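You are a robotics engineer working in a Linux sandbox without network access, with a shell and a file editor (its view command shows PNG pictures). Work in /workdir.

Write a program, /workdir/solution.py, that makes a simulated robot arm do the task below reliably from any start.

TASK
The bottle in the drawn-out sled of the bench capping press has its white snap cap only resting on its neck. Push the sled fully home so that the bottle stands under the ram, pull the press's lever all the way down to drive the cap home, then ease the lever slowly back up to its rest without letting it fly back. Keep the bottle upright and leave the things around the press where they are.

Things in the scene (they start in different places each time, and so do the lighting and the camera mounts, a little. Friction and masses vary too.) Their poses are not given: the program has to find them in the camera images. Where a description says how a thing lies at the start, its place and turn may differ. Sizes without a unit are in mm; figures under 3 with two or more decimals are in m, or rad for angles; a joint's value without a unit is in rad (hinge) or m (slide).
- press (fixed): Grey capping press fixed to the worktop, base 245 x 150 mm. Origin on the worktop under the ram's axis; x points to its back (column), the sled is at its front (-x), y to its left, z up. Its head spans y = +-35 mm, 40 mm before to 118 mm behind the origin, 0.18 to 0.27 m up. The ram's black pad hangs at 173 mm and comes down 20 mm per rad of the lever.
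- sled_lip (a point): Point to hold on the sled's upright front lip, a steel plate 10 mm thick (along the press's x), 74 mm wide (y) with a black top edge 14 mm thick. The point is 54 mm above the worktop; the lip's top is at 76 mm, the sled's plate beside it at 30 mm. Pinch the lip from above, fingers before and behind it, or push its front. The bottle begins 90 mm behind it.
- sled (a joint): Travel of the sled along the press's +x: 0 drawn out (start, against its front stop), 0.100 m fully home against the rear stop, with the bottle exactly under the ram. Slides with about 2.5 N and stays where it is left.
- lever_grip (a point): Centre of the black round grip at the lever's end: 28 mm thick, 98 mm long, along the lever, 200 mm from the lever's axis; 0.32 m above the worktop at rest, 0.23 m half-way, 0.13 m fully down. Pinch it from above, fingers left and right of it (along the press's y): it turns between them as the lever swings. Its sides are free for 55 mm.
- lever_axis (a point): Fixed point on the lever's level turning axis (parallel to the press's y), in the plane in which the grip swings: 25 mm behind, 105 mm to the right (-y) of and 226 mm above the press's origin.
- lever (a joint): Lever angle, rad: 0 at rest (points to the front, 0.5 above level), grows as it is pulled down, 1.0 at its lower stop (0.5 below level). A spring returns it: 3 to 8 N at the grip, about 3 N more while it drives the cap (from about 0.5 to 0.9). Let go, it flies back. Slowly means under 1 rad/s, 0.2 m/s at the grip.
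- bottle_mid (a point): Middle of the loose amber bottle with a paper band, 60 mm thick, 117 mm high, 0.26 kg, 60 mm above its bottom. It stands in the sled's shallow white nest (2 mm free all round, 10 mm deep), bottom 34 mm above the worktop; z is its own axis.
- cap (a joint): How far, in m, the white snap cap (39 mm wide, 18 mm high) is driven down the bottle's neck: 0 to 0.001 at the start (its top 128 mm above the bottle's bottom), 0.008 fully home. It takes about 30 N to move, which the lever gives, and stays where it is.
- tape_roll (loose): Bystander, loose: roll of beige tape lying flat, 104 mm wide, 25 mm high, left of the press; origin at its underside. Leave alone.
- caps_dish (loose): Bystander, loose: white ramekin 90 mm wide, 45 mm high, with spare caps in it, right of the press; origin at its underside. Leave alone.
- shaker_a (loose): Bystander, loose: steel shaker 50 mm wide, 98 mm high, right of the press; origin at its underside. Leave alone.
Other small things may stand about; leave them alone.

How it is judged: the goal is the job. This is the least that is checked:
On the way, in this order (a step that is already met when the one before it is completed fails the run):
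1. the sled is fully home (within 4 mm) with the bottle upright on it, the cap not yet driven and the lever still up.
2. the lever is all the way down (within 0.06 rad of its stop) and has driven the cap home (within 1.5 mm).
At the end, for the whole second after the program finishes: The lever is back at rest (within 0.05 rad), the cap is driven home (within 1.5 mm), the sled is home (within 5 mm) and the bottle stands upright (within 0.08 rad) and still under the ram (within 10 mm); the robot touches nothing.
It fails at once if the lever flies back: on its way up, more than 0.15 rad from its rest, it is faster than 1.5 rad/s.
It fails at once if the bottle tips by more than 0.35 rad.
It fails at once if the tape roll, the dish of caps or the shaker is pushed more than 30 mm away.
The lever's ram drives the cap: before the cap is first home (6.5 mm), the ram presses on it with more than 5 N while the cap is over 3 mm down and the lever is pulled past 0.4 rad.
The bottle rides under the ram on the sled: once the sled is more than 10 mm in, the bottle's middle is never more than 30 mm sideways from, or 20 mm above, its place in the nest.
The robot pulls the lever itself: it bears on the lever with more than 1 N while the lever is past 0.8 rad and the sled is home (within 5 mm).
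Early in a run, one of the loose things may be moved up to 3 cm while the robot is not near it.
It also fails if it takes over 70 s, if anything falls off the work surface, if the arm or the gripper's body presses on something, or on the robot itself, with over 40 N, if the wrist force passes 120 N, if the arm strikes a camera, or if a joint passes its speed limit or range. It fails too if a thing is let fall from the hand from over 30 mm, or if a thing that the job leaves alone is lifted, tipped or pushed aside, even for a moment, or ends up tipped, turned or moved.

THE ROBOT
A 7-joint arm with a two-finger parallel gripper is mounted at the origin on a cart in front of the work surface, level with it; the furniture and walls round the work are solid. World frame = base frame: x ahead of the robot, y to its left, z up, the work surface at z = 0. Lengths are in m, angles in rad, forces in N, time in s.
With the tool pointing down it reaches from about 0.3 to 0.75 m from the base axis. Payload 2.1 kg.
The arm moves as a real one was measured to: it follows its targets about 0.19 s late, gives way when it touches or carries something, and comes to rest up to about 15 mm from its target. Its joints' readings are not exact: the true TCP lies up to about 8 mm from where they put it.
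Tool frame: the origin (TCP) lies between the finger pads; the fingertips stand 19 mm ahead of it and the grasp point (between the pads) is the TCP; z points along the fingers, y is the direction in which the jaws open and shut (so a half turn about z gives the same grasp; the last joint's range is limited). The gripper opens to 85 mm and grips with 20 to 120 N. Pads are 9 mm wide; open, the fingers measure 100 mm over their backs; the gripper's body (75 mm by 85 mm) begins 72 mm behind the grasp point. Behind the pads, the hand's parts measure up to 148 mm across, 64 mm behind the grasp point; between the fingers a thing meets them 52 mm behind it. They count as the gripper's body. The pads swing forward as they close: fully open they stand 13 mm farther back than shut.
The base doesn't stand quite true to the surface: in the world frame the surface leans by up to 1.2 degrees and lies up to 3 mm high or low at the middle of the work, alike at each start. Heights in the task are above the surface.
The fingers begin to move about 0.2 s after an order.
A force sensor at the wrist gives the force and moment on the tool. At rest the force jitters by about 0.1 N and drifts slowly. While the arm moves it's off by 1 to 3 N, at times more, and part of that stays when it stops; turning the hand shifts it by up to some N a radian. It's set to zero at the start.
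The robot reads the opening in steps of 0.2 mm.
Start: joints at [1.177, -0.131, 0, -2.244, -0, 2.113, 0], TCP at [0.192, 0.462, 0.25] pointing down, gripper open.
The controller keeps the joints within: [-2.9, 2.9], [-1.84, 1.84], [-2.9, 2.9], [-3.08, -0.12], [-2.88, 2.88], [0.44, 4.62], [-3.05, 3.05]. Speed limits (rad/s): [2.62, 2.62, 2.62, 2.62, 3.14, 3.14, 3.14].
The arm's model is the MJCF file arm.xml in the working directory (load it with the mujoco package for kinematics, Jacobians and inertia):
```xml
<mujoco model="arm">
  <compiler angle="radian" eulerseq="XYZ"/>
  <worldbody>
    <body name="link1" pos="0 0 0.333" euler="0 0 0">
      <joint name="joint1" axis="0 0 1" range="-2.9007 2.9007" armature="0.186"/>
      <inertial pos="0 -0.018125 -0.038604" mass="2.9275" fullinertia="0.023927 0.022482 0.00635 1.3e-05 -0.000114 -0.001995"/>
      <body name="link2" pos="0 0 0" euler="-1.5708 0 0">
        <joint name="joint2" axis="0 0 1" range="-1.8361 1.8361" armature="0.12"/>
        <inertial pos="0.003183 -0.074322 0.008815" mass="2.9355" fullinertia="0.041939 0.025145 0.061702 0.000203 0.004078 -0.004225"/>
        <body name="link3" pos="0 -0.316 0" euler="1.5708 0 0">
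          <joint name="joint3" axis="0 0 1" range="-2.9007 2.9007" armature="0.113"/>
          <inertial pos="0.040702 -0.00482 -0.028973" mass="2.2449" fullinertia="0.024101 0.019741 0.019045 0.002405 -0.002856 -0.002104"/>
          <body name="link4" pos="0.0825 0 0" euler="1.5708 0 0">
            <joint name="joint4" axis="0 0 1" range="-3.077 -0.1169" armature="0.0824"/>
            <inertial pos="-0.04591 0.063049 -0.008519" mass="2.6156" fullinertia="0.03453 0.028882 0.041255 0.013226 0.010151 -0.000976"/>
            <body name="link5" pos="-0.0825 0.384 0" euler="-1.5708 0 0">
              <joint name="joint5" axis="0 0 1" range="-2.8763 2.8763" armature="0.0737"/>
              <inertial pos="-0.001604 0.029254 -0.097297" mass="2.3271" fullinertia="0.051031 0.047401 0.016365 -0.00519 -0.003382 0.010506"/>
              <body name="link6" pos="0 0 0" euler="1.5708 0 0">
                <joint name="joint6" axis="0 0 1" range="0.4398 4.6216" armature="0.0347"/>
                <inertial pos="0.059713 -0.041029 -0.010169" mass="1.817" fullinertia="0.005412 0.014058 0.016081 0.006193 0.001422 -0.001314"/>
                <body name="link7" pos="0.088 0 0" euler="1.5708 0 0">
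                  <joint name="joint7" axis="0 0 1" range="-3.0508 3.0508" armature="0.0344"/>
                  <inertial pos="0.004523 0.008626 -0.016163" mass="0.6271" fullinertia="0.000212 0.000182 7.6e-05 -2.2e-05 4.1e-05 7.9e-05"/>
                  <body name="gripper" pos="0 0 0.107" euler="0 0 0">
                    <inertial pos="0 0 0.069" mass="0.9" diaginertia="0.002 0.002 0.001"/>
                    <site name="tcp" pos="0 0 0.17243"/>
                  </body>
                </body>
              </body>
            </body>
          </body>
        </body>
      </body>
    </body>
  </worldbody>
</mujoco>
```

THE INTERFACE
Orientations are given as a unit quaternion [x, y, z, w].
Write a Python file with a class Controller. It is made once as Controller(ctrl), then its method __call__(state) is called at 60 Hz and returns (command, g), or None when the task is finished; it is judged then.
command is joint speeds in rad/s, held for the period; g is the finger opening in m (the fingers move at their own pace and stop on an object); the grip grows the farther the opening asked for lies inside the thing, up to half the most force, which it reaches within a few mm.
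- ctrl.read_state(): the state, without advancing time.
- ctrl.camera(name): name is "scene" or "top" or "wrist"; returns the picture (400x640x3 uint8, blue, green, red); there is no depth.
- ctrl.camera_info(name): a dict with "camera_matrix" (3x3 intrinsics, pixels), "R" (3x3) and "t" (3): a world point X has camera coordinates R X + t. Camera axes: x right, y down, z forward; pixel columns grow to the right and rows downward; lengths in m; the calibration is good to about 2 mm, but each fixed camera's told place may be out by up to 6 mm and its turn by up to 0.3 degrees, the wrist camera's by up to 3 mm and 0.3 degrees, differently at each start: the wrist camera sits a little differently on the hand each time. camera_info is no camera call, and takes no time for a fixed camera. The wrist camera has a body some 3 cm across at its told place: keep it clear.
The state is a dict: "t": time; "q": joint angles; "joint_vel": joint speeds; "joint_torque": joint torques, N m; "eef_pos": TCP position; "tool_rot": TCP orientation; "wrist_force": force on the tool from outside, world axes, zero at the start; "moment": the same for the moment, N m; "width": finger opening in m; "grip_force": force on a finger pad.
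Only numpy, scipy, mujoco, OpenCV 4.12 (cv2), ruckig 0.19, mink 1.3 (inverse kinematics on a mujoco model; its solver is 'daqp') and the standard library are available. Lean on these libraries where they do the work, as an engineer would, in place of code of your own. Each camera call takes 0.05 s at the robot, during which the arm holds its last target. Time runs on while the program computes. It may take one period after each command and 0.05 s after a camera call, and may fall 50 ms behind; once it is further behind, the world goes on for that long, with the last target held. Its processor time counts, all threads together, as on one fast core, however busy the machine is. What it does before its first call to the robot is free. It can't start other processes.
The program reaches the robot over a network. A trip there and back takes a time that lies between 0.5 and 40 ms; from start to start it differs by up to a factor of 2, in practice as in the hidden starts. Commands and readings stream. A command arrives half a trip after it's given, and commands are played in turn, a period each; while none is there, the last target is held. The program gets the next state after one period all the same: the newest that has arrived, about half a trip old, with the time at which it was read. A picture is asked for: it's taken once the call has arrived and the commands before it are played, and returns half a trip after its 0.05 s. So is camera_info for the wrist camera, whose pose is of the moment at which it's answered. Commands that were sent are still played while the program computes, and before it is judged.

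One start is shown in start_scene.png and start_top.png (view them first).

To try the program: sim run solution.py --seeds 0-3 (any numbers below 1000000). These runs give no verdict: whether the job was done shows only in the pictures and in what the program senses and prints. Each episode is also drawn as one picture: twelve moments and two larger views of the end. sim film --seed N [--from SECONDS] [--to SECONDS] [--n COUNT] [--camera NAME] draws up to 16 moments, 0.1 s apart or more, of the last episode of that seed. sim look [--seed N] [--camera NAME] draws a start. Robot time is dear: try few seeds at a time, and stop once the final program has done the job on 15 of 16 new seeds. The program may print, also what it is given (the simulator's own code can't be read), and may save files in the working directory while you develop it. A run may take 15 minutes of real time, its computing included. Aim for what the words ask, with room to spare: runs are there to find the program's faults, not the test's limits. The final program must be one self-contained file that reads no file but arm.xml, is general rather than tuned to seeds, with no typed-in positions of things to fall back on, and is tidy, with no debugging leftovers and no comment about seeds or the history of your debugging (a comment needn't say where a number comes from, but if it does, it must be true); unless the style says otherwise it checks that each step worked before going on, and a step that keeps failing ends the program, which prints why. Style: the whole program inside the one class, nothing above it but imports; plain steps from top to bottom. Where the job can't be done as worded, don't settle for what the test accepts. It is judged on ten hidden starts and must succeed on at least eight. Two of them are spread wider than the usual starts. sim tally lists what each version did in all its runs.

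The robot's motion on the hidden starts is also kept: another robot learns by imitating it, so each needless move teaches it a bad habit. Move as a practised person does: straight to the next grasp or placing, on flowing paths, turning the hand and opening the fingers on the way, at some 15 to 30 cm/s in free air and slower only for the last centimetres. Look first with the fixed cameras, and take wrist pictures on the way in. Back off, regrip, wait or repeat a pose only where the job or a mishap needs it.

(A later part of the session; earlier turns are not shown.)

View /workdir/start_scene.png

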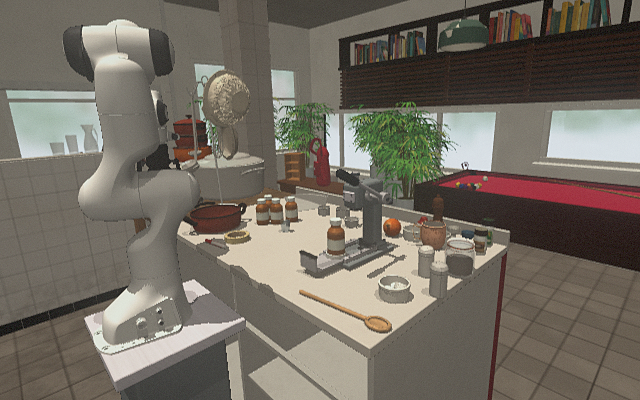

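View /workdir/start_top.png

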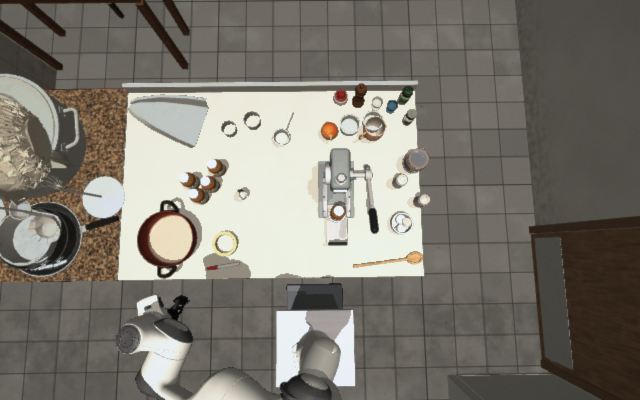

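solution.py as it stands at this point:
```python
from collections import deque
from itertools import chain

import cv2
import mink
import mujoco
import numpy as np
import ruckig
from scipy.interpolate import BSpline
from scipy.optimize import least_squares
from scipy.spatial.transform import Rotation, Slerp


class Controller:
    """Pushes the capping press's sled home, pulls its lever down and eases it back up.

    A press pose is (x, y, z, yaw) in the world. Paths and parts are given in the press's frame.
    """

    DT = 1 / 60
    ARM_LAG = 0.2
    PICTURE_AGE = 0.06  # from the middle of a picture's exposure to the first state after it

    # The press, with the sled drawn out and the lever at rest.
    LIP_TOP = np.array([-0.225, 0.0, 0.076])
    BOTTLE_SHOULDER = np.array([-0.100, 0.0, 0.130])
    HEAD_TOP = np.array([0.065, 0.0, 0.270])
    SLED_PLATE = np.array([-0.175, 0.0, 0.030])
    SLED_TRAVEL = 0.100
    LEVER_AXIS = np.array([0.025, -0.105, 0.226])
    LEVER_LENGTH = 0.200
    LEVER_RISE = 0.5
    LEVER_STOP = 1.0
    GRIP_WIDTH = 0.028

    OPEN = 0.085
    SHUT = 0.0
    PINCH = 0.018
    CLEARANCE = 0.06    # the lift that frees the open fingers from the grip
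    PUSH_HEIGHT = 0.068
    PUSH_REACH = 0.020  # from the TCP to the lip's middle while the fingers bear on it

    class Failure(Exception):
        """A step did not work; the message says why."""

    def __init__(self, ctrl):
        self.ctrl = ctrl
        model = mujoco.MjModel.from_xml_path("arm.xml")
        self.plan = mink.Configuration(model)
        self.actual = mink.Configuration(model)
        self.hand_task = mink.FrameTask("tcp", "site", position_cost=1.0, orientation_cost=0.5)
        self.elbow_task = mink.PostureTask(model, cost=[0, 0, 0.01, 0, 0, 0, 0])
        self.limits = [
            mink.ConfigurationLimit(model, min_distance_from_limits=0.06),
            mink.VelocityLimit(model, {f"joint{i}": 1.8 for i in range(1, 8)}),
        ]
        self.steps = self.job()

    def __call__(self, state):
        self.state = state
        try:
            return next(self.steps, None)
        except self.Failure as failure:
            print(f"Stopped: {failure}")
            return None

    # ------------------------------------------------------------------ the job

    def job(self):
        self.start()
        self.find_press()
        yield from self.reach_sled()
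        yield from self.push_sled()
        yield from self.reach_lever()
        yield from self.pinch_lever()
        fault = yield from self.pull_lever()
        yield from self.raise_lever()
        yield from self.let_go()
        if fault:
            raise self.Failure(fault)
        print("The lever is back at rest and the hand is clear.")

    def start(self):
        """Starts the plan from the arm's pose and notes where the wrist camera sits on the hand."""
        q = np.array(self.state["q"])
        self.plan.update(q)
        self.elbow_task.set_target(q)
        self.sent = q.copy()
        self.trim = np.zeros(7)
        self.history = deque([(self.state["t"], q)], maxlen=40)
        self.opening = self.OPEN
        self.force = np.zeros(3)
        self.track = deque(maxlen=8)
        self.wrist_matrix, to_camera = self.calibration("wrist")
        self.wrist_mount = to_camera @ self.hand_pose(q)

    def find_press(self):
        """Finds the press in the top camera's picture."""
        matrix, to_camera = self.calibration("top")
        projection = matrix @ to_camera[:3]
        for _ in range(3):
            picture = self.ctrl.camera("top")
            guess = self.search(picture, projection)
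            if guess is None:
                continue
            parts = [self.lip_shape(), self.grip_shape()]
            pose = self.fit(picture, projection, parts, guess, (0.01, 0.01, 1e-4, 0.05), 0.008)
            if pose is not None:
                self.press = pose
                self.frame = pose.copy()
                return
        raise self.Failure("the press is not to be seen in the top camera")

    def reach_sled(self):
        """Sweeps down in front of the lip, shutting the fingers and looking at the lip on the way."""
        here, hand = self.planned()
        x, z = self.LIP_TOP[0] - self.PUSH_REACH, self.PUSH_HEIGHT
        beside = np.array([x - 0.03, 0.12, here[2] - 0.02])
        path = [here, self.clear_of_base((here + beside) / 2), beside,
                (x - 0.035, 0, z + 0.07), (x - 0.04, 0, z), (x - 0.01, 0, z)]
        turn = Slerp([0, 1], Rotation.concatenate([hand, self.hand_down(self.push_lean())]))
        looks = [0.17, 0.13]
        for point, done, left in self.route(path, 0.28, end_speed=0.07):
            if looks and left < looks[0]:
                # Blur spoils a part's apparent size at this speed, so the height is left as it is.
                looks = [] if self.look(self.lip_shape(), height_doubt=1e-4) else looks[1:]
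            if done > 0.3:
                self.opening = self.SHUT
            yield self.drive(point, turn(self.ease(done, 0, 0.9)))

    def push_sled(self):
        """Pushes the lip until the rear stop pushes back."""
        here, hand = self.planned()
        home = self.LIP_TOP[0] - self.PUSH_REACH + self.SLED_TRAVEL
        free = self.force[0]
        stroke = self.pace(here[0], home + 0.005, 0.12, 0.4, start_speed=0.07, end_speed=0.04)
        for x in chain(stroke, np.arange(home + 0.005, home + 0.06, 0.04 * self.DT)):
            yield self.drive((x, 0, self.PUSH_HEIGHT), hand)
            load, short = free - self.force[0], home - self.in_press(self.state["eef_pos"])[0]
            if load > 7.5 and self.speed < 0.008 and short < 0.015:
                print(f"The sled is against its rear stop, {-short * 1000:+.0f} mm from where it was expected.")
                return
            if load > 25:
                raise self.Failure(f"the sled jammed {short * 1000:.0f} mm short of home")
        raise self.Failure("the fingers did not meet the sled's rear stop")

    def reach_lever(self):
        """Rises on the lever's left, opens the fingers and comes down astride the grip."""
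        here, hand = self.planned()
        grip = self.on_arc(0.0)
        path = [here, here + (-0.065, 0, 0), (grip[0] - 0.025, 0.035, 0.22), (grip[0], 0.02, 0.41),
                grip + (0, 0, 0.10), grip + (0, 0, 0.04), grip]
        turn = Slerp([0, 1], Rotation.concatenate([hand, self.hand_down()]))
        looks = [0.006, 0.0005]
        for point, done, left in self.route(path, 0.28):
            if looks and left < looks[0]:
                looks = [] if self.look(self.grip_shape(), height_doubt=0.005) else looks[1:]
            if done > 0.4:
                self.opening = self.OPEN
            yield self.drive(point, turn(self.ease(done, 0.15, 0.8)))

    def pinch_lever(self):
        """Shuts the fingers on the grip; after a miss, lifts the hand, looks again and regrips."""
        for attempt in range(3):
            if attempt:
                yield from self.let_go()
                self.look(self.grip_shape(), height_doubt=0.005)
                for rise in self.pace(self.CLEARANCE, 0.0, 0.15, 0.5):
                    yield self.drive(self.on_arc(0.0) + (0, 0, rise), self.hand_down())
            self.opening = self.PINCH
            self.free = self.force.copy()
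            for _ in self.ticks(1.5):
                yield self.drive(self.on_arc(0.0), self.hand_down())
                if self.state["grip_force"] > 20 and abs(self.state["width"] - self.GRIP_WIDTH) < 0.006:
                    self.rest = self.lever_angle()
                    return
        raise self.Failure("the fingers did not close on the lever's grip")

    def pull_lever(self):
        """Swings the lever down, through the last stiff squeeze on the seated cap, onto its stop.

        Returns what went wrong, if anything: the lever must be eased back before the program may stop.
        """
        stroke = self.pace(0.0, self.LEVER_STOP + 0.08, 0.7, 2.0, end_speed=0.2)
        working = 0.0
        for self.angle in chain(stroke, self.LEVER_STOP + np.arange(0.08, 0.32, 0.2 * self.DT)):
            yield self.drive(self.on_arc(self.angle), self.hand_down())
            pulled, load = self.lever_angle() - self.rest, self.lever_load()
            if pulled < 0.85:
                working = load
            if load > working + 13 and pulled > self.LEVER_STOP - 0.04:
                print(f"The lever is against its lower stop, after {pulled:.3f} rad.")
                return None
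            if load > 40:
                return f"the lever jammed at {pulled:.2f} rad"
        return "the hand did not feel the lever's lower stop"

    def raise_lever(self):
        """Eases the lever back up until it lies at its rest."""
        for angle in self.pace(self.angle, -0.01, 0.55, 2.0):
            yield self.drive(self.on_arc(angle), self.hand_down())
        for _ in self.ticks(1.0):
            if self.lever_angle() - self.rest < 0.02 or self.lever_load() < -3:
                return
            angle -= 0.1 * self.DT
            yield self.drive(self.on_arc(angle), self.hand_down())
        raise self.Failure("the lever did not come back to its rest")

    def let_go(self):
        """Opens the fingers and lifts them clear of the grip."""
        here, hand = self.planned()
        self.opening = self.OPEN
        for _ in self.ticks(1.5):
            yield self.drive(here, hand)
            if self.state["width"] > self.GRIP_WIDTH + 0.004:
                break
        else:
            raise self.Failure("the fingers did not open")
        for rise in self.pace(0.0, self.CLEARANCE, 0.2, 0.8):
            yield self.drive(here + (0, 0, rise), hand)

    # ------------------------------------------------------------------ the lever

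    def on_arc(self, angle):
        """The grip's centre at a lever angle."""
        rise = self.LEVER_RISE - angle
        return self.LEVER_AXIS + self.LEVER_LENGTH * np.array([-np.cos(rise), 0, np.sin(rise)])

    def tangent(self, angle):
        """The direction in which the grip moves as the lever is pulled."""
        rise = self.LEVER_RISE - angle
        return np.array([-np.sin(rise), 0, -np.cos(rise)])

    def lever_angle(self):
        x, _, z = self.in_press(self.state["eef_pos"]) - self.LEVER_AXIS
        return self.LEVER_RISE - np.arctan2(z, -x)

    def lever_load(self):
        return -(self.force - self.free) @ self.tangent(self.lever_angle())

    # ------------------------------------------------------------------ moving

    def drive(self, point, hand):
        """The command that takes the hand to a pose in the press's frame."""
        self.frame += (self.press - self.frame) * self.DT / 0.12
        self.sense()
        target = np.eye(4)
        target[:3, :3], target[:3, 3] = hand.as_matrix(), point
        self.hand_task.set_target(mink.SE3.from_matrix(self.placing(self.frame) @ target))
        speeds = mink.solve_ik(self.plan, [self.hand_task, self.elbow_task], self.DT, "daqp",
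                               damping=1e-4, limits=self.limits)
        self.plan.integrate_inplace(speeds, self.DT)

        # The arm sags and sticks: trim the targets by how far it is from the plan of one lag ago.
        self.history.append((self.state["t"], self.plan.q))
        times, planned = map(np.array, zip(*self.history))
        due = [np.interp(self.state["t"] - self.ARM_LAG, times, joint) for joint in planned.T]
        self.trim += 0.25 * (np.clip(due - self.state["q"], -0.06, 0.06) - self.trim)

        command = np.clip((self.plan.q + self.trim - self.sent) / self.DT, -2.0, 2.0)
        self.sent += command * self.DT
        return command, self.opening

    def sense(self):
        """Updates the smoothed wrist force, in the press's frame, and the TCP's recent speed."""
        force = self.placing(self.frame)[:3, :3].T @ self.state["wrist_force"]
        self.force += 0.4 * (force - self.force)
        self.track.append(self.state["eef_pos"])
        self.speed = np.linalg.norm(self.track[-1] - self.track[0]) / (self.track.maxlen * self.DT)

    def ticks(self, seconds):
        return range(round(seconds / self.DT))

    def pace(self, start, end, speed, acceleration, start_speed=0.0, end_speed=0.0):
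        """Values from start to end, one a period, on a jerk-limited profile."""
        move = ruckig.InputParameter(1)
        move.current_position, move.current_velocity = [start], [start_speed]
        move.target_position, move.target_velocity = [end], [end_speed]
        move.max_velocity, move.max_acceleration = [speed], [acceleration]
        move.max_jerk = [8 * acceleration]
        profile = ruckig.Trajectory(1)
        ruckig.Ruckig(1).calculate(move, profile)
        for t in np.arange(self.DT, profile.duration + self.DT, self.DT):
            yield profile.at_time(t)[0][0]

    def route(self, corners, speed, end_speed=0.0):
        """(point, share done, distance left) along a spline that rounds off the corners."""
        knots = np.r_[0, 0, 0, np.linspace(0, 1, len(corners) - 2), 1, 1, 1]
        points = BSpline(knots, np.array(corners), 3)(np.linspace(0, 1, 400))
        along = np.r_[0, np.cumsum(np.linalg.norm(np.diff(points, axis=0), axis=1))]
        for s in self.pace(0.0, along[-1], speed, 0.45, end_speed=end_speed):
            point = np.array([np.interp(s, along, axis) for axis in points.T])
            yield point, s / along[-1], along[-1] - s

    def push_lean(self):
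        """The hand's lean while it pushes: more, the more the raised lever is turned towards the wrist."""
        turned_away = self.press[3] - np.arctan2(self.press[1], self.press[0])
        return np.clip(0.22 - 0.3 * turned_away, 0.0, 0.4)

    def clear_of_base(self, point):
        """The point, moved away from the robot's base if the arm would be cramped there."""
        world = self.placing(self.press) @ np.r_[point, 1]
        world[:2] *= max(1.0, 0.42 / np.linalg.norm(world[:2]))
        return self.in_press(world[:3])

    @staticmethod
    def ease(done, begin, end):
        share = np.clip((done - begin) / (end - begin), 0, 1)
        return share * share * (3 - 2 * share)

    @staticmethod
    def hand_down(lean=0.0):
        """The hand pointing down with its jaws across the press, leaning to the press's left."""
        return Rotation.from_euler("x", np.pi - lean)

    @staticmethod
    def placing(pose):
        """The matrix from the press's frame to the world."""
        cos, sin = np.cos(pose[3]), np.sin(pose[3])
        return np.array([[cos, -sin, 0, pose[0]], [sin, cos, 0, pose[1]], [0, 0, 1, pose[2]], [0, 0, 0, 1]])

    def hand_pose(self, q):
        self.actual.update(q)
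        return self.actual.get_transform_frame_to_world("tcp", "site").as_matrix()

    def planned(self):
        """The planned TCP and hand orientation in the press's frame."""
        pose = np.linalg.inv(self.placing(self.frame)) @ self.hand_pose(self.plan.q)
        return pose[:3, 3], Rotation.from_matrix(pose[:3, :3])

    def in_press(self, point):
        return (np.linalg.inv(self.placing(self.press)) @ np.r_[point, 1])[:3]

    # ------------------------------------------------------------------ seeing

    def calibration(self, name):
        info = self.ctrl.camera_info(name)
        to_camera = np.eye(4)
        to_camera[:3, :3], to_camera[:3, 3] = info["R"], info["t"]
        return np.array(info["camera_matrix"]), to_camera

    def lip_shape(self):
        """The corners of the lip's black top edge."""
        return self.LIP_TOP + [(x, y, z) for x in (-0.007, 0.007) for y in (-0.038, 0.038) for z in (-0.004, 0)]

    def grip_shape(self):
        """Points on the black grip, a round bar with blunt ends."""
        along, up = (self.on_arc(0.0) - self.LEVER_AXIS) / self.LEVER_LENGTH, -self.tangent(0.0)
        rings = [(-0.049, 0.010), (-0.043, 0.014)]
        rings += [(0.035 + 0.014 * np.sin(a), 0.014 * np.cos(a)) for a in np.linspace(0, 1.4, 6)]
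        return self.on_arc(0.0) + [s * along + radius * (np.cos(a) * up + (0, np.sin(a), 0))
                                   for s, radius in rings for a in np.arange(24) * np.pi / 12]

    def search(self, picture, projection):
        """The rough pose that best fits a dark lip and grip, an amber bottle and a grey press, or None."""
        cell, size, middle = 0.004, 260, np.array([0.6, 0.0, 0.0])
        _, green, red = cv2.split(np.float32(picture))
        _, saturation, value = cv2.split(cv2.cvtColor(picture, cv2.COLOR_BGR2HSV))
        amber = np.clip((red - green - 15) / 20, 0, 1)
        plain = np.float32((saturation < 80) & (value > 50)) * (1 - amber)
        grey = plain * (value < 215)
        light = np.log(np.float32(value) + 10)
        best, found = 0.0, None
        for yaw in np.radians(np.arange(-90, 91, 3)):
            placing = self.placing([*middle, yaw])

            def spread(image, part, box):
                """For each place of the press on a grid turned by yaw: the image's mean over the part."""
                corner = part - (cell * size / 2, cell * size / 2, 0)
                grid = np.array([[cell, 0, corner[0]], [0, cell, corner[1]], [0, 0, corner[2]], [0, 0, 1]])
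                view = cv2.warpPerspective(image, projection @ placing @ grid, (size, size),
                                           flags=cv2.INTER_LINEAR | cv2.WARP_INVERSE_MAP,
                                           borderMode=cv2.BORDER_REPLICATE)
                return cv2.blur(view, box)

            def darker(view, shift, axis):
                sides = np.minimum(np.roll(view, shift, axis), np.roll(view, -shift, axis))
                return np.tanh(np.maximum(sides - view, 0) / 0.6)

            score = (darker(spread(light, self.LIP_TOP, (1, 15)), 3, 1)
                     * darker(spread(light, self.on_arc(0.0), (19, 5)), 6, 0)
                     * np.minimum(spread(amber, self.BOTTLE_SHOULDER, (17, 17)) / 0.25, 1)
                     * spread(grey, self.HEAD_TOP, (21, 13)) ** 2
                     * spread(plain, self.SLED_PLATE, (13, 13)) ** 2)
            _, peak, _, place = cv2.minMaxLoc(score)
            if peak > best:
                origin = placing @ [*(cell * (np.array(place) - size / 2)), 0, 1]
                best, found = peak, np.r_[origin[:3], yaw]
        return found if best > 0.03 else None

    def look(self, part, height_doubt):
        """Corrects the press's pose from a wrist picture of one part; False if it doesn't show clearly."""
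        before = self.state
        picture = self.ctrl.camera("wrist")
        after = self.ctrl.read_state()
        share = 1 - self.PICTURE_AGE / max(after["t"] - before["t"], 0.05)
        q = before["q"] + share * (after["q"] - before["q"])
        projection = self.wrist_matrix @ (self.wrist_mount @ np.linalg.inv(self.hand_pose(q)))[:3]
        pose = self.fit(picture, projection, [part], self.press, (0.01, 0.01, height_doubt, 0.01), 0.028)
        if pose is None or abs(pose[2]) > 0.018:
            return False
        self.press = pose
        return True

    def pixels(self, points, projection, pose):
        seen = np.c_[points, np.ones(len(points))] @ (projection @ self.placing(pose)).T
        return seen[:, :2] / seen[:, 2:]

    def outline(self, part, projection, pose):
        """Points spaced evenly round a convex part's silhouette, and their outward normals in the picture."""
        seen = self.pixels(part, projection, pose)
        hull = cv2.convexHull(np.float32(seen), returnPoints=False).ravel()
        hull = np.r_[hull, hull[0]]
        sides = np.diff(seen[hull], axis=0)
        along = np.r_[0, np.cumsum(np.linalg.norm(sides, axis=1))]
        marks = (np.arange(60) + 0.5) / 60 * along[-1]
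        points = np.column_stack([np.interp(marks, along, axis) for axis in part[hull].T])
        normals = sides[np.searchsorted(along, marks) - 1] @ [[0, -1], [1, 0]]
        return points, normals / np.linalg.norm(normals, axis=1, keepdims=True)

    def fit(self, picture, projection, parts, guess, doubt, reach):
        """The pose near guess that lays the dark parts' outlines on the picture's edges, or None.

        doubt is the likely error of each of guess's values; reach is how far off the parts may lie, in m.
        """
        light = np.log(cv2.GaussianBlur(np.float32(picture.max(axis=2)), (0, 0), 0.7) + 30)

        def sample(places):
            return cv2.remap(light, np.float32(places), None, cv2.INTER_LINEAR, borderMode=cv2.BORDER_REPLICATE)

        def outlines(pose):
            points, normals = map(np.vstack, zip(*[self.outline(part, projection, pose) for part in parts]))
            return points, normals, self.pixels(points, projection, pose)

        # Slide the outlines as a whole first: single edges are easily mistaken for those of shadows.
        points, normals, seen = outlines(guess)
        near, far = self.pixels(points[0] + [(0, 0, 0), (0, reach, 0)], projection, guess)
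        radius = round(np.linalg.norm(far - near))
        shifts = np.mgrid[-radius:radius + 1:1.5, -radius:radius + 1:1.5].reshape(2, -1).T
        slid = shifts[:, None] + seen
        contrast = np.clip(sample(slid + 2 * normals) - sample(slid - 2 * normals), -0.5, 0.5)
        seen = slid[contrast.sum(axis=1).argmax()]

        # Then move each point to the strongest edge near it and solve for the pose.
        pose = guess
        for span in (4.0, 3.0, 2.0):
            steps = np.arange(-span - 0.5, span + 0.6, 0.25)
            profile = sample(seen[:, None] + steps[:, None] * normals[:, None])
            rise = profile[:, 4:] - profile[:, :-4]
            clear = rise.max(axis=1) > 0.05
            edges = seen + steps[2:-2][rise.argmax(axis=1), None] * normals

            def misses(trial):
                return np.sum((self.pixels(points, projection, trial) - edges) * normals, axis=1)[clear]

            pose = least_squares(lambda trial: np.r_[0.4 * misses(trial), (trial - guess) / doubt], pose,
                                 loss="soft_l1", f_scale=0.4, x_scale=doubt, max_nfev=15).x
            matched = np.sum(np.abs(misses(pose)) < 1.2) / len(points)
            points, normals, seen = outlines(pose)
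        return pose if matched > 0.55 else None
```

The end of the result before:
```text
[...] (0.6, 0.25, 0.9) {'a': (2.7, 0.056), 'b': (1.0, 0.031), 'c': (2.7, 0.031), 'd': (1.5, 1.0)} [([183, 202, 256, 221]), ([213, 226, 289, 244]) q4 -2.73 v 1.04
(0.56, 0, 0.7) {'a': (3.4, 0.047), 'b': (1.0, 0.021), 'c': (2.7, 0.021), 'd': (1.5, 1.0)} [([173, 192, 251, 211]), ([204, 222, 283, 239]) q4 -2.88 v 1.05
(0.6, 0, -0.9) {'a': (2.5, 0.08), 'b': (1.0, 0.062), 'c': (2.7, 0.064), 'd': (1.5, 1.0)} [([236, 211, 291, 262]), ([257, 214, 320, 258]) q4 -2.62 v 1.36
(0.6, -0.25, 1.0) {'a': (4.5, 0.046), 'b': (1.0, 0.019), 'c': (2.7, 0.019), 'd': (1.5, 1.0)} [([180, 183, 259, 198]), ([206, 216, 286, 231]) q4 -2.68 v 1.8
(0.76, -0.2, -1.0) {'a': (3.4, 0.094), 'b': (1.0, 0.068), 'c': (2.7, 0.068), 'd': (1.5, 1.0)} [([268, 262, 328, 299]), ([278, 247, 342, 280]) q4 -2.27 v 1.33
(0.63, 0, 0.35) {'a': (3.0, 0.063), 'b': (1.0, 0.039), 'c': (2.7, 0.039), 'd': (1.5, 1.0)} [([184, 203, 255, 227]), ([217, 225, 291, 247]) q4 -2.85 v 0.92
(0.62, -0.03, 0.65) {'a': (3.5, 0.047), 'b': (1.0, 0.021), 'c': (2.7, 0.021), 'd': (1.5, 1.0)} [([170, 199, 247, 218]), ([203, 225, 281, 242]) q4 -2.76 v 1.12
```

```bash
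cd /workdir; sed -i 's/np.clip(0.22 - 0.3 \* turned_away, 0.0, 0.4)/np.clip(0.25 - 0.25 * turned_away, 0.12, 0.4)/' solution.py; python t2.py | sed 's/\[(.*\])\]//; s/\[array.*\]//' ; sed -i "s/'m %.2f'%s.dbg2\[0\],//" wrap.txt; cat solution.py wrap.txt > dev.py; sim run dev.py --seeds 2001; sim run dev.py --seeds 23
```

```text
(0.65, 0, 0) {'a': (2.8, 0.086), 'b': (1.0, 0.062), 'c': (2.7, 0.062), 'd': (1.5, 1.0)}  q4 -2.78 v 0.8
(0.6, 0.25, -0.8) {'a': (2.2, 0.074), 'b': (1.0, 0.044), 'c': (2.7, 0.044), 'd': (1.5, 1.0)}  q4 -2.35 v 1.8
(0.7, 0.25, -0.6) {'a': (2.4, 0.083), 'b': (1.0, 0.043), 'c': (2.7, 0.043), 'd': (1.5, 1.0)}  q4 -2.24 v 1.8
(0.6, -0.2, 0.7) {'a': (4.1, 0.064), 'b': (1.0, 0.04), 'c': (2.7, 0.04), 'd': (1.5, 1.0)}  q4 -2.75 v 1.54
(0.58, 0, 0) {'a': (2.7, 0.086), 'b': (1.0, 0.057), 'c': (2.7, 0.057), 'd': (1.5, 1.0)}  q4 -2.99 v 0.95
(0.75, 0, 0) {'a': (2.9, 0.086), 'b': (1.0, 0.066), 'c': (2.7, 0.066), 'd': (1.5, 1.0)}  q4 -2.47 v 0.77
(0.65, -0.2, -0.9) {'a': (3.1, 0.095), 'b': (1.0, 0.068), 'c': (2.7, 0.069), 'd': (1.5, 1.0)}  q4 -2.4 v 0.92
(0.6, 0.25, 0.9) {'a': (2.7, 0.064), 'b': (1.0, 0.041), 'c': (2.7, 0.041), 'd': (1.5, 1.0)}  q4 -2.76 v 1.07
(0.56, 0, 0.7) {'a': (3.4, 0.064), 'b': (1.0, 0.04), 'c': (2.7, 0.04), 'd': (1.5, 1.0)}  q4 -2.94 v 1.15
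(0.6, 0, -0.9) {'a': (2.5, 0.08), 'b': (1.0, 0.062), 'c': (2.7, 0.064), 'd': (1.5, 1.0)}  q4 -2.62 v 1.36
(0.6, -0.25, 1.0) {'a': (4.5, 0.064), 'b': (1.0, 0.04), 'c': (2.7, 0.04), 'd': (1.5, 1.0)}  q4 -2.71 v 1.8
(0.76, -0.2, -1.0) {'a': (3.4, 0.094), 'b': (1.0, 0.068), 'c': (2.7, 0.068), 'd': (1.5, 1.0)}  q4 -2.27 v 1.33
(0.63, 0, 0.35) {'a': (3.0, 0.071), 'b': (1.0, 0.048), 'c': (2.7, 0.048), 'd': (1.5, 1.0)}  q4 -2.86 v 0.94
(0.62, -0.03, 0.65) {'a': (3.5, 0.064), 'b': (1.0, 0.04), 'c': (2.7, 0.04), 'd': (1.5, 1.0)}  q4 -2.81 v 1.18
seed 2001: ran (15.92 s, 0.42 s of it while the program computed)
  peaks (forces smoothed over 0.04 s; joint_speed as a share of its limit): {'wrist_N': 35.24, 'joint_speed': 0.43}
  printed:
    fit t=0.00 [0.575  0.0055 0.     0.6807] -> [ 0.5789  0.0019 -0.      0.6497] cpu 0.023
    fit t=2.93 [ 0.5789  0.0019 -0.      0.6497] -> None cpu 0.018
    fit t=3.15 [ 0.5789  0.0019 -0.      0.6497] -> [ 0.5886 -0.0053 -0.      0.6637] cpu 0.026
    The sled is against its rear stop, +2 mm from where it was expected.
    fit t=7.92 [ 0.5886 -0.0053 -0.      0.6637] -> [ 0.5845 -0.008  -0.0023  0.6627] cpu 0.024
    The lever is against its lower stop, after 0.990 rad.
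    The lever is back at rest and the hand is clear.
    log 574_505
    push end [-142.5    0.1   68.7] F [-8.5 -0.7  4.1] zmin 59 Fmax approach 4.2
    held [-151.4 -102.8  321.4] pulled 0.992 up 0.68 down 0.78 rad/s release -0.001 w 25.6
seed 2001 drawn, picture: /workdir/pics/film_23_2001.png
1 run
seed 23: ran (14.59 s, 0.13 s of it while the program computed)
  peaks (forces smoothed over 0.04 s; joint_speed as a share of its limit): {'wrist_N': 27.09, 'joint_speed': 0.38}
  printed:
    fit t=0.00 [ 0.7061 -0.0088  0.     -0.6807] -> [ 0.7044 -0.0078 -0.     -0.6708] cpu 0.012
    fit t=2.04 [ 0.7044 -0.0078 -0.     -0.6708] -> [ 0.7157 -0.0061 -0.     -0.6683] cpu 0.025
    The sled is against its rear stop, +0 mm from where it was expected.
    fit t=6.91 [ 0.7157 -0.0061 -0.     -0.6683] -> [ 0.7102 -0.0086  0.0038 -0.6616] cpu 0.034
    The lever is against its lower stop, after 0.989 rad.
    The lever is back at rest and the hand is clear.
    log 706_491
    push end [-144.9   -1.8   67.9] F [-7.8 -4.   2.7] zmin 66 Fmax approach 4.8
    held [-148.6 -105.   319.9] pulled 0.989 up 0.70 down 0.81 rad/s release 0.001 w 25.2
seed 23 drawn, picture: /workdir/pics/film_24_23.png
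1 run
```

```bash
cd /workdir; sim run solution.py --seeds 3000-3007 | grep -v drawn | sed 's/(forces smoothed.*limit)//'
```

```text
seed 3000: ran (14.22 s, 0.12 s of it while the program computed)
  peaks : {'wrist_N': 29.34, 'joint_speed': 0.36}
  printed:
    The sled is against its rear stop, +3 mm from where it was expected.
    The lever is against its lower stop, after 0.994 rad.
    The lever is back at rest and the hand is clear.
seed 3001: ran (14.75 s, 0.18 s of it while the program computed)
  peaks : {'wrist_N': 33.12, 'joint_speed': 0.3}
  printed:
    The sled is against its rear stop, -3 mm from where it was expected.
    The lever is against its lower stop, after 0.993 rad.
    The lever is back at rest and the hand is clear.
seed 3002: ran (14.33 s, 0.38 s of it while the program computed)
  peaks : {'wrist_N': 26.64, 'joint_speed': 0.31}
  printed:
    The sled is against its rear stop, -1 mm from where it was expected.
    The lever is against its lower stop, after 0.996 rad.
    The lever is back at rest and the hand is clear.
seed 3003: ran (13.99 s, 0.2 s of it while the program computed)
  peaks : {'wrist_N': 30.51, 'joint_speed': 0.37}
  printed:
    The sled is against its rear stop, -3 mm from where it was expected.
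    The lever is against its lower stop, after 0.987 rad.
    The lever is back at rest and the hand is clear.
seed 3004: ran (14.55 s, 0.29 s of it while the program computed)
  peaks : {'wrist_N': 26.97, 'joint_speed': 0.3}
  printed:
    The sled is against its rear stop, -0 mm from where it was expected.
    The lever is against its lower stop, after 0.990 rad.
    The lever is back at rest and the hand is clear.
seed 3005: ran (14.09 s, 0.18 s of it while the program computed)
  peaks : {'wrist_N': 28.9, 'joint_speed': 0.29}
  printed:
    The sled is against its rear stop, -2 mm from where it was expected.
    The lever is against its lower stop, after 0.994 rad.
    The lever is back at rest and the hand is clear.
seed 3006: ran (14.71 s, 0.28 s of it while the program computed)
  peaks : {'wrist_N': 27.57, 'joint_speed': 0.29}
  printed:
    The sled is against its rear stop, -0 mm from where it was expected.
    The lever is against its lower stop, after 0.996 rad.
    The lever is back at rest and the hand is clear.
seed 3007: ran (14.47 s, 0.38 s of it while the program computed)
  peaks : {'wrist_N': 27.51, 'joint_speed': 0.3}
  printed:
    The sled is against its rear stop, -0 mm from where it was expected.
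    The lever is against its lower stop, after 1.001 rad.
    The lever is back at rest and the hand is clear.
8 run
```

```bash
cd /workdir; sim run solution.py --seeds 3008-3015 | grep -v drawn | sed 's/(forces smoothed.*limit)//'; python -c "
import cv2,glob,numpy as np
o=[]
for s in range(3000,3016):
    im=cv2.imread(glob.glob(f'pics/film_*_{s}.png')[0]); o.append(np.hstack([im[800:1080,220:470],cv2.resize(im[520:640,1005:1125],(280,280),interpolation=2)]))
cv2.imwrite('m.png',np.vstack([np.hstack(o[i:i+4]) for i in range(0,16,4)]))
o=[cv2.resize(cv2.imread(glob.glob(f'pics/film_*_{s}.png')[0])[760:1020,670:1060],None,fx=1.25,fy=1.25) for s in range(3000,3016)]
cv2.imwrite('m2.png',np.vstack([np.hstack(o[i:i+4]) for i in range(0,16,4)]))"; sim film --seed 3002 --from 6 --to 14.3 --n 2 --camera scene
```

View /workdir/m.png

View /workdir/m2.png

```text
seed 3008: ran (14.97 s, 0.33 s of it while the program computed)
  peaks : {'wrist_N': 33.83, 'joint_speed': 0.3}
  printed:
    The sled is against its rear stop, -0 mm from where it was expected.
    The lever is against its lower stop, after 0.997 rad.
    The lever is back at rest and the hand is clear.
seed 3009: ran (13.99 s, 0.09 s of it while the program computed)
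  peaks : {'wrist_N': 32.94, 'joint_speed': 0.37}
  printed:
    The sled is against its rear stop, -1 mm from where it was expected.
    The lever is against its lower stop, after 0.985 rad.
    The lever is back at rest and the hand is clear.
seed 3010: ran (14.56 s, 0.3 s of it while the program computed)
  peaks : {'wrist_N': 27.13, 'joint_speed': 0.28}
  printed:
    The sled is against its rear stop, -2 mm from where it was expected.
    The lever is against its lower stop, after 0.998 rad.
    The lever is back at rest and the hand is clear.
seed 3011: ran (14.97 s, 0.22 s of it while the program computed)
  peaks : {'wrist_N': 34.33, 'joint_speed': 0.29}
  printed:
    The sled is against its rear stop, +1 mm from where it was expected.
    The lever is against its lower stop, after 1.007 rad.
    The lever is back at rest and the hand is clear.
seed 3012: ran (15.15 s, 0.16 s of it while the program computed)
  peaks : {'wrist_N': 34.63, 'joint_speed': 0.31}
  printed:
    The sled is against its rear stop, -2 mm from where it was expected.
    The lever is against its lower stop, after 1.002 rad.
    The lever is back at rest and the hand is clear.
seed 3013: ran (14.68 s, 0.19 s of it while the program computed)
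  peaks : {'wrist_N': 28.32, 'joint_speed': 0.28}
  printed:
    The sled is against its rear stop, -1 mm from where it was expected.
    The lever is against its lower stop, after 0.992 rad.
    The lever is back at rest and the hand is clear.
seed 3014: ran (15.26 s, 0.17 s of it while the program computed)
  peaks : {'wrist_N': 34.58, 'joint_speed': 0.33}
  printed:
    The sled is against its rear stop, -5 mm from where it was expected.
    The lever is against its lower stop, after 0.998 rad.
    The lever is back at rest and the hand is clear.
seed 3015: ran (14.37 s, 0.17 s of it while the program computed)
  peaks : {'wrist_N': 28.55, 'joint_speed': 0.3}
  printed:
    The sled is against its rear stop, -1 mm from where it was expected.
    The lever is against its lower stop, after 0.988 rad.
    The lever is back at rest and the hand is clear.
8 run
picture: /workdir/pics/part_3_3002.png
```

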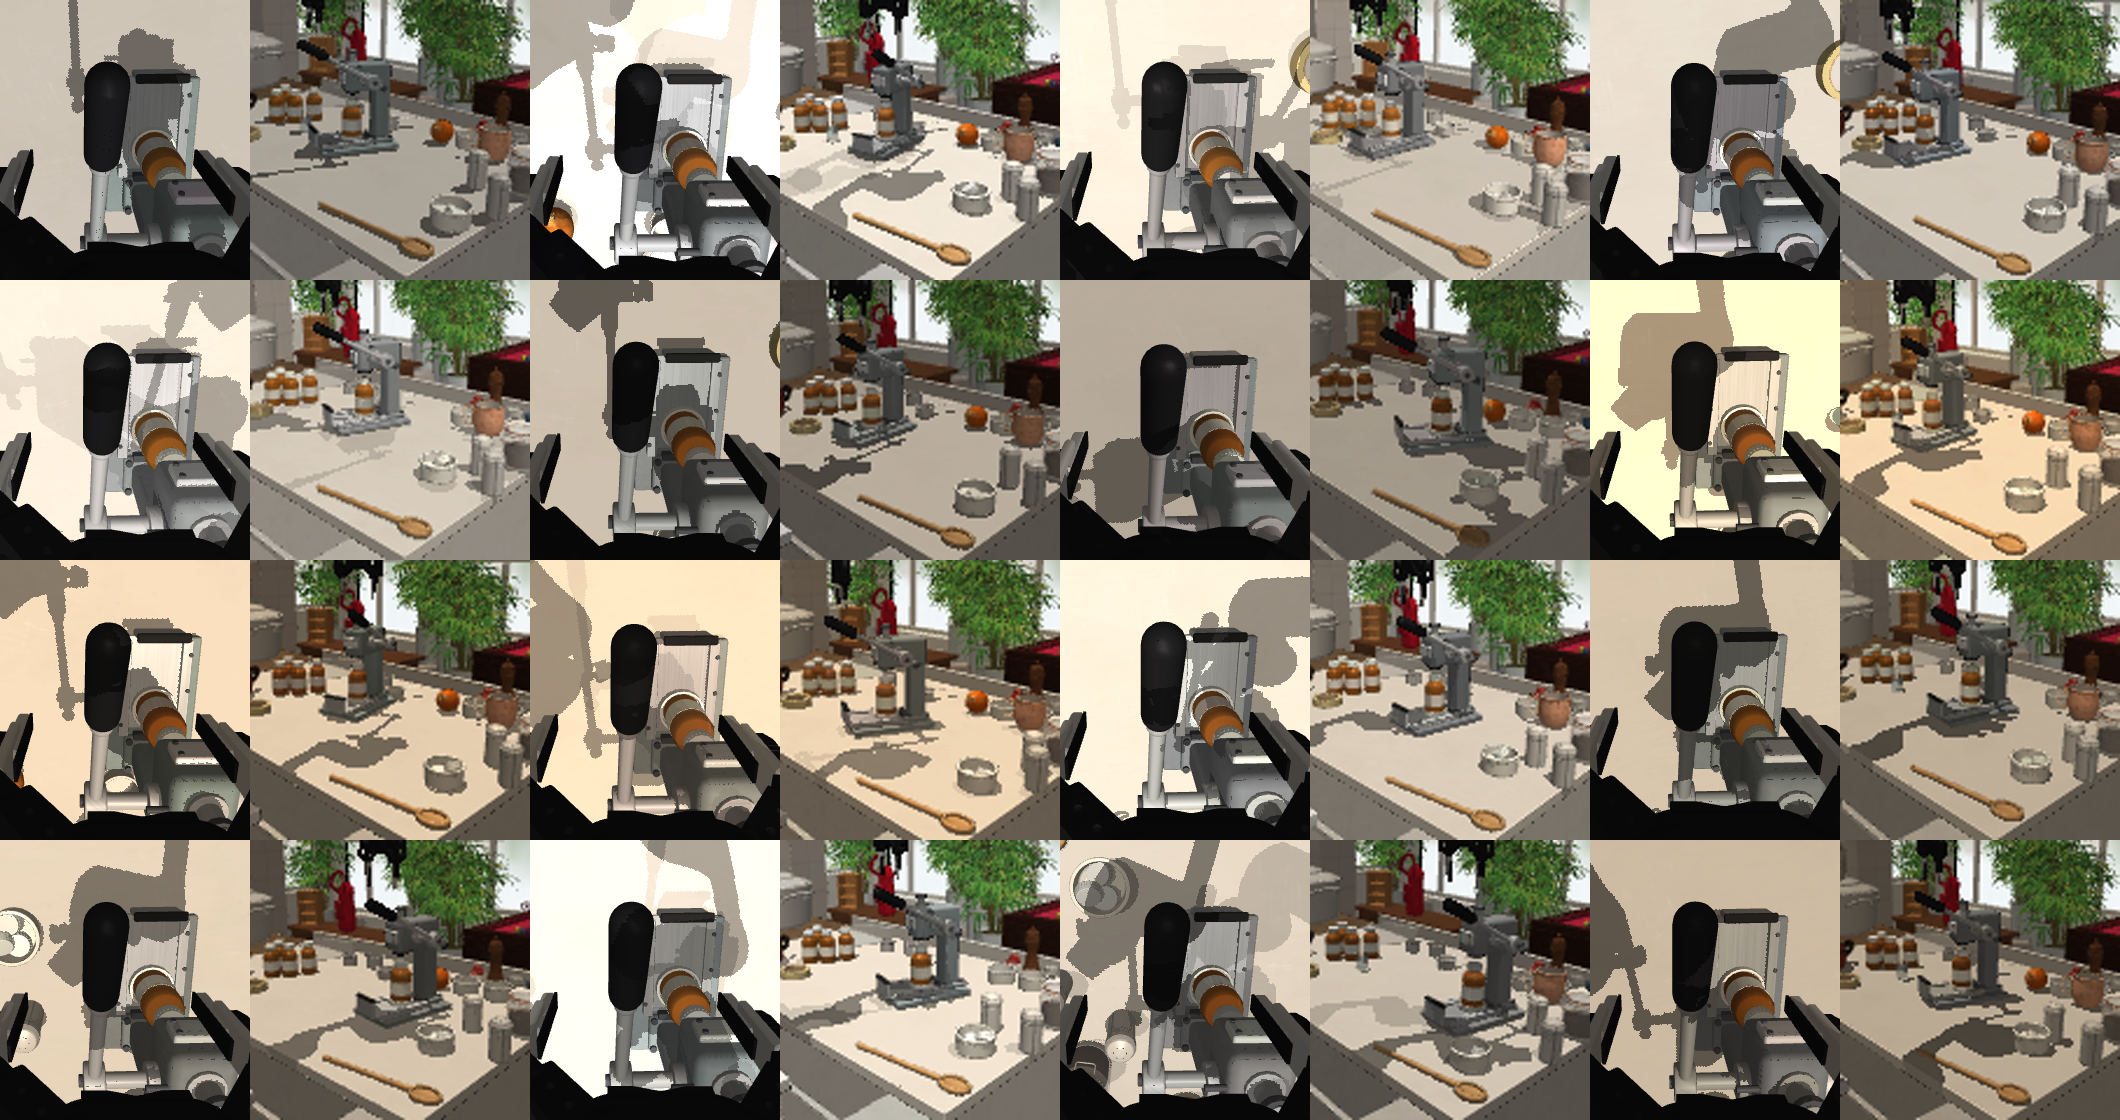

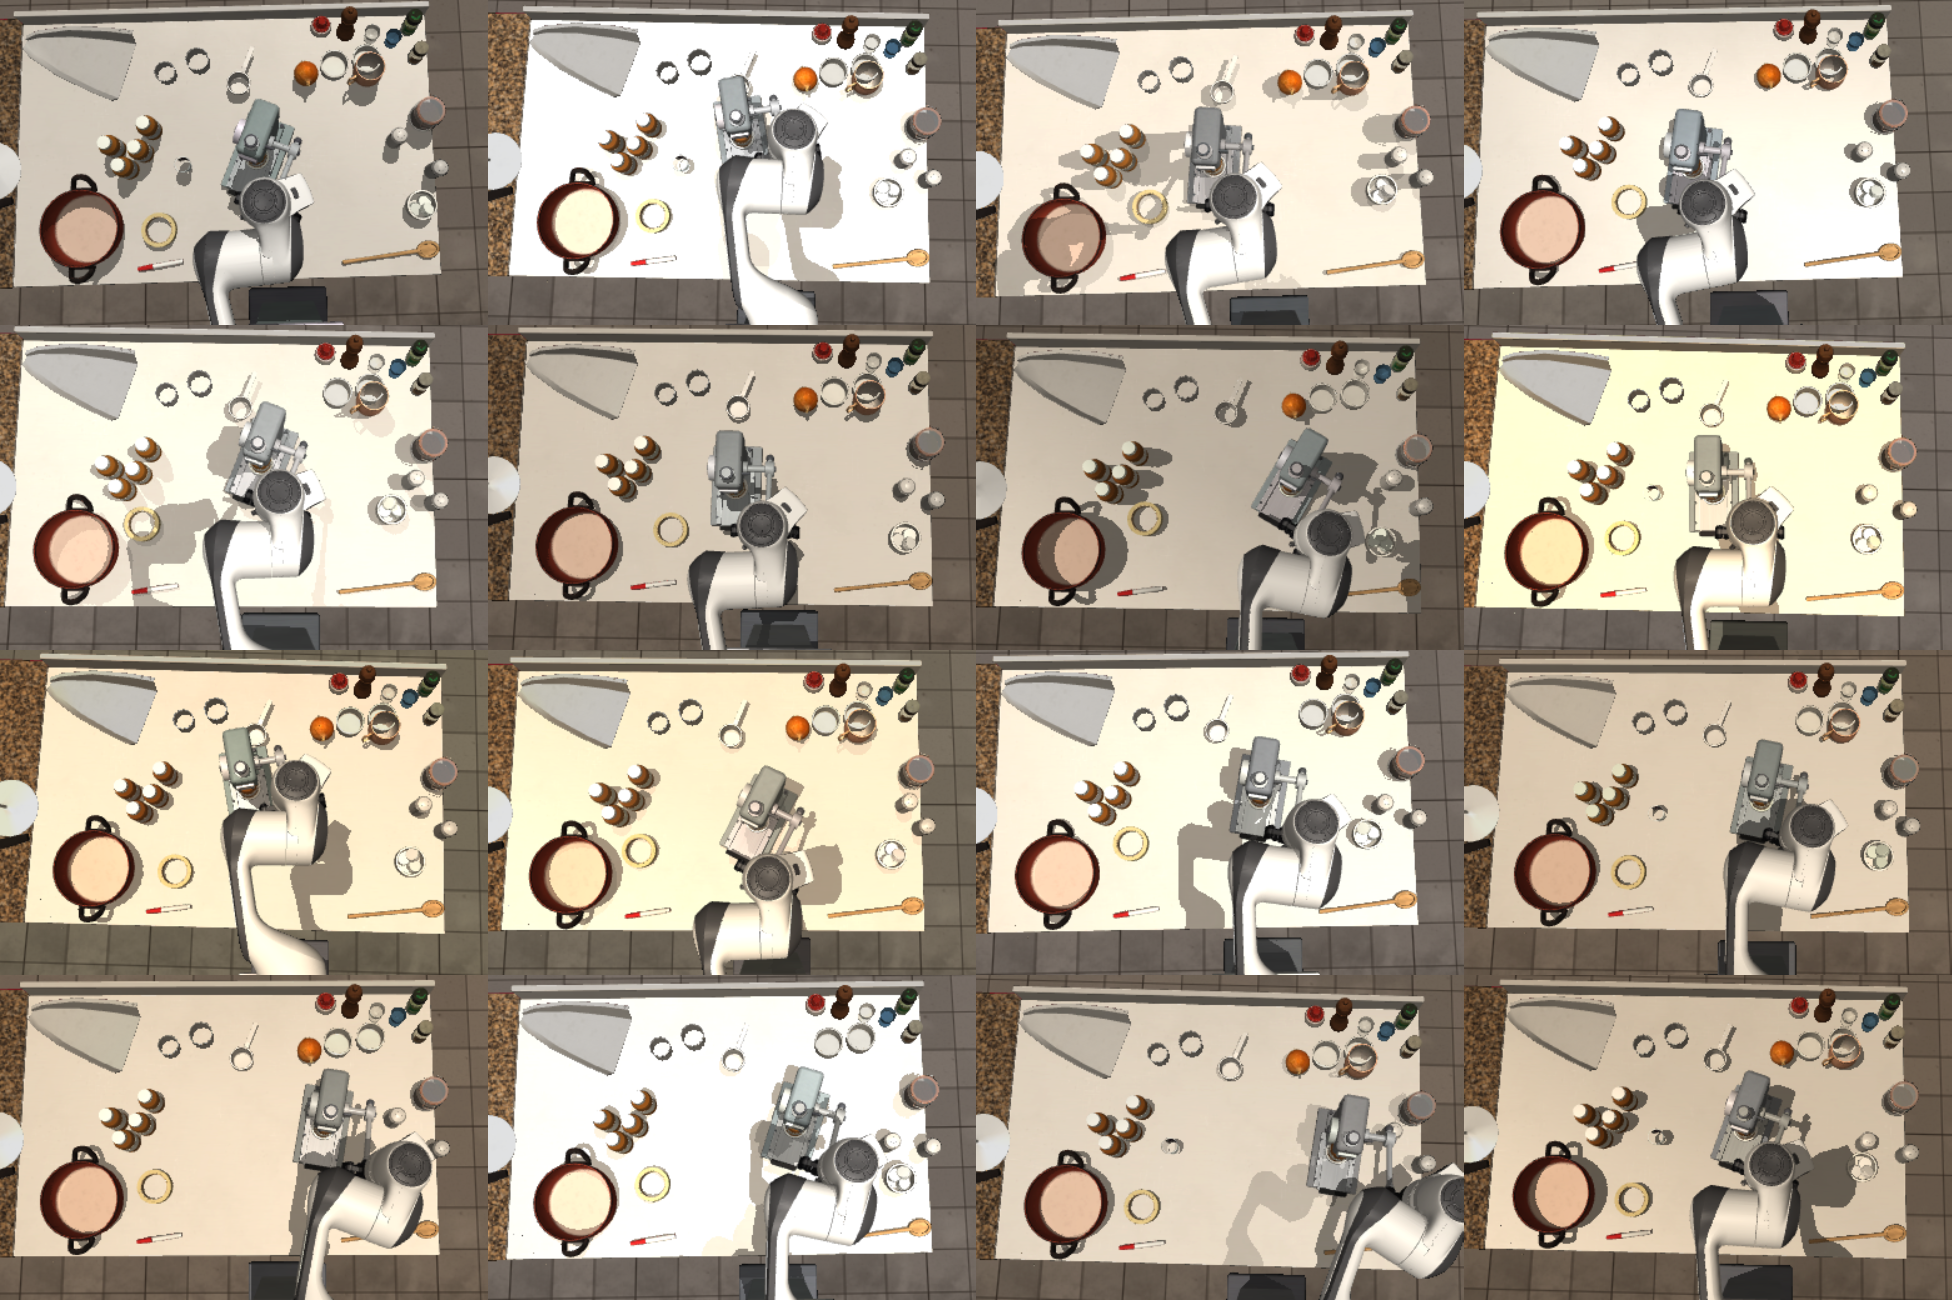

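```bash
cd /workdir; sim film --seed 3009 --from 6.5 --to 13.9 --n 2 --camera scene; python -c "
import cv2,numpy as np,glob
im=cv2.imread(glob.glob('pics/part_*_3009.png')[0]);w=im.shape[1]//2
cv2.imwrite('m.png',np.hstack([cv2.resize(im[200:300,x+270:x+350],None,fx=9,fy=9,interpolation=2) for x in(0,w)]))"; mkdir -p dev && mv probe.py v.py det.py t?.py show.py idn.py plant.* sdbg.py dev.py wrap.txt diag.txt m2.png d dev/; grep -n "dbg\|seed\|print" solution.py; awk 'length>120' solution.py; sim tally
```

View /workdir/m.png

```text
picture: /workdir/pics/part_4_3009.png
64:            print(f"Stopped: {failure}")
81:        print("The lever is back at rest and the hand is clear.")
141:                print(f"The sled is against its rear stop, {-short * 1000:+.0f} mm from where it was expected.")
192:                print(f"The lever is against its lower stop, after {pulled:.3f} rad.")
version 1, probe.py: 4 runs, on seeds 0-3; peak wrist force 0 N, highest fall 0 mm, largest shift of a thing to be left alone 0 mm
version 2, dev.py: 1 runs, on seeds 3; peak wrist force 24 N, highest fall 0 mm, largest shift of a thing to be left alone 0 mm
version 3, dev.py: 3 runs, on seeds 19,23,25; peak wrist force 29 N, highest fall 0 mm, largest shift of a thing to be left alone 0 mm
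version 4, dev.py: 1 runs, on seeds 19; peak wrist force 15 N, highest fall 0 mm, largest shift of a thing to be left alone 0 mm
version 5, dev.py: 1 runs, on seeds 19; peak wrist force 33 N, highest fall 0 mm, largest shift of a thing to be left alone 0 mm
version 6, dev.py: 4 runs, on seeds 14,100-102; peak wrist force 37 N, highest fall 0 mm, largest shift of a thing to be left alone 0 mm
version 7, solution.py: 8 runs, on seeds 35,71,2000-2005; peak wrist force 40 N, highest fall 0 mm, largest shift of a thing to be left alone 0 mm
version 8, dev.py: 2 runs, on seeds 23,2001; peak wrist force 35 N, highest fall 0 mm, largest shift of a thing to be left alone 0 mm
version 9, solution.py as it stands: 16 runs, on seeds 3000-3015; peak wrist force 35 N, highest fall 0 mm, largest shift of a thing to be left alone 0 mm
```

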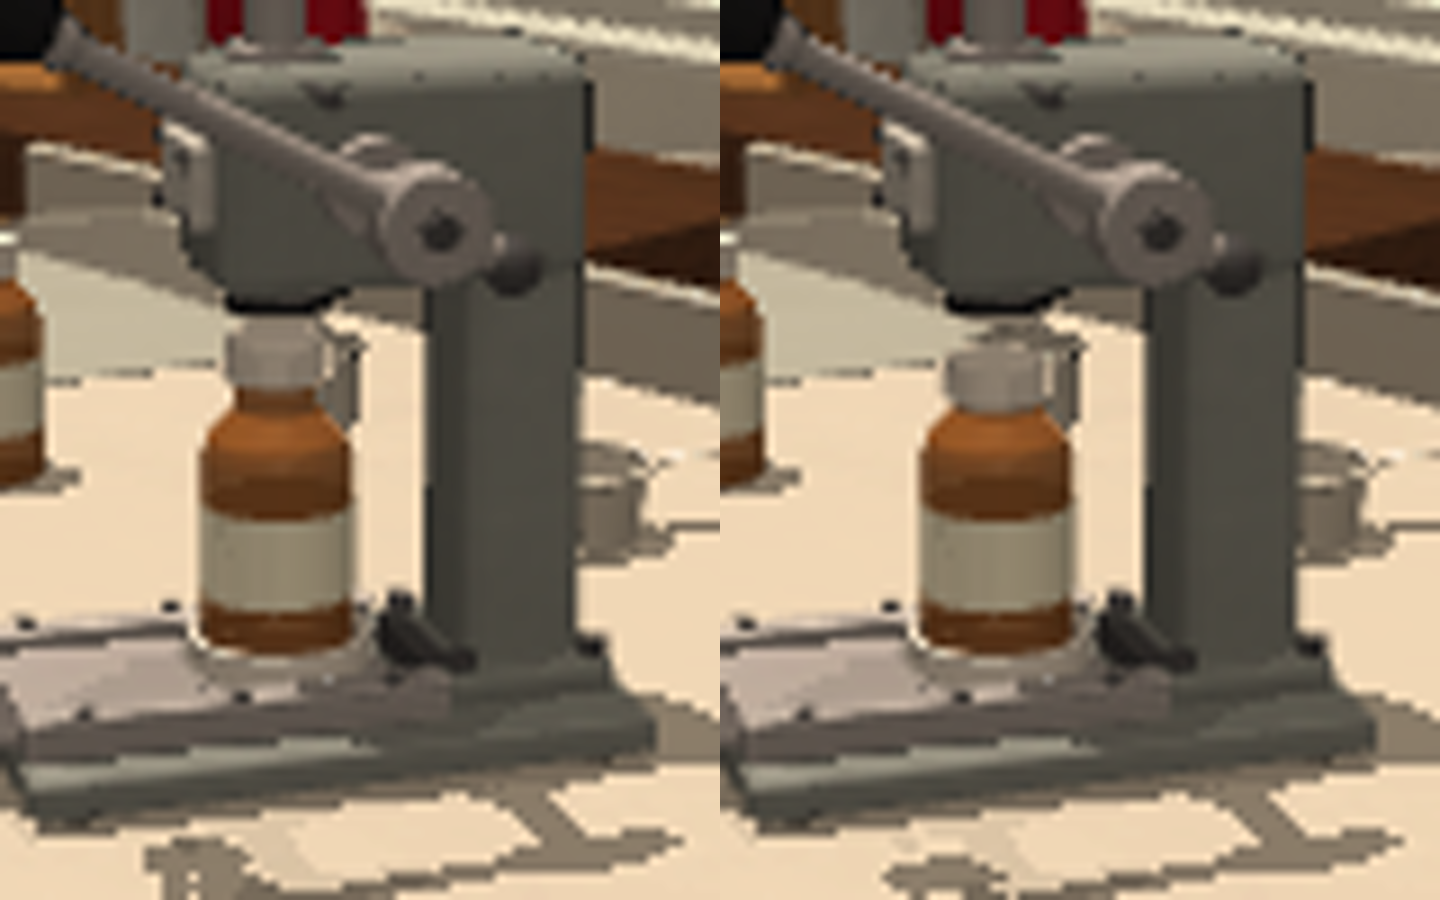

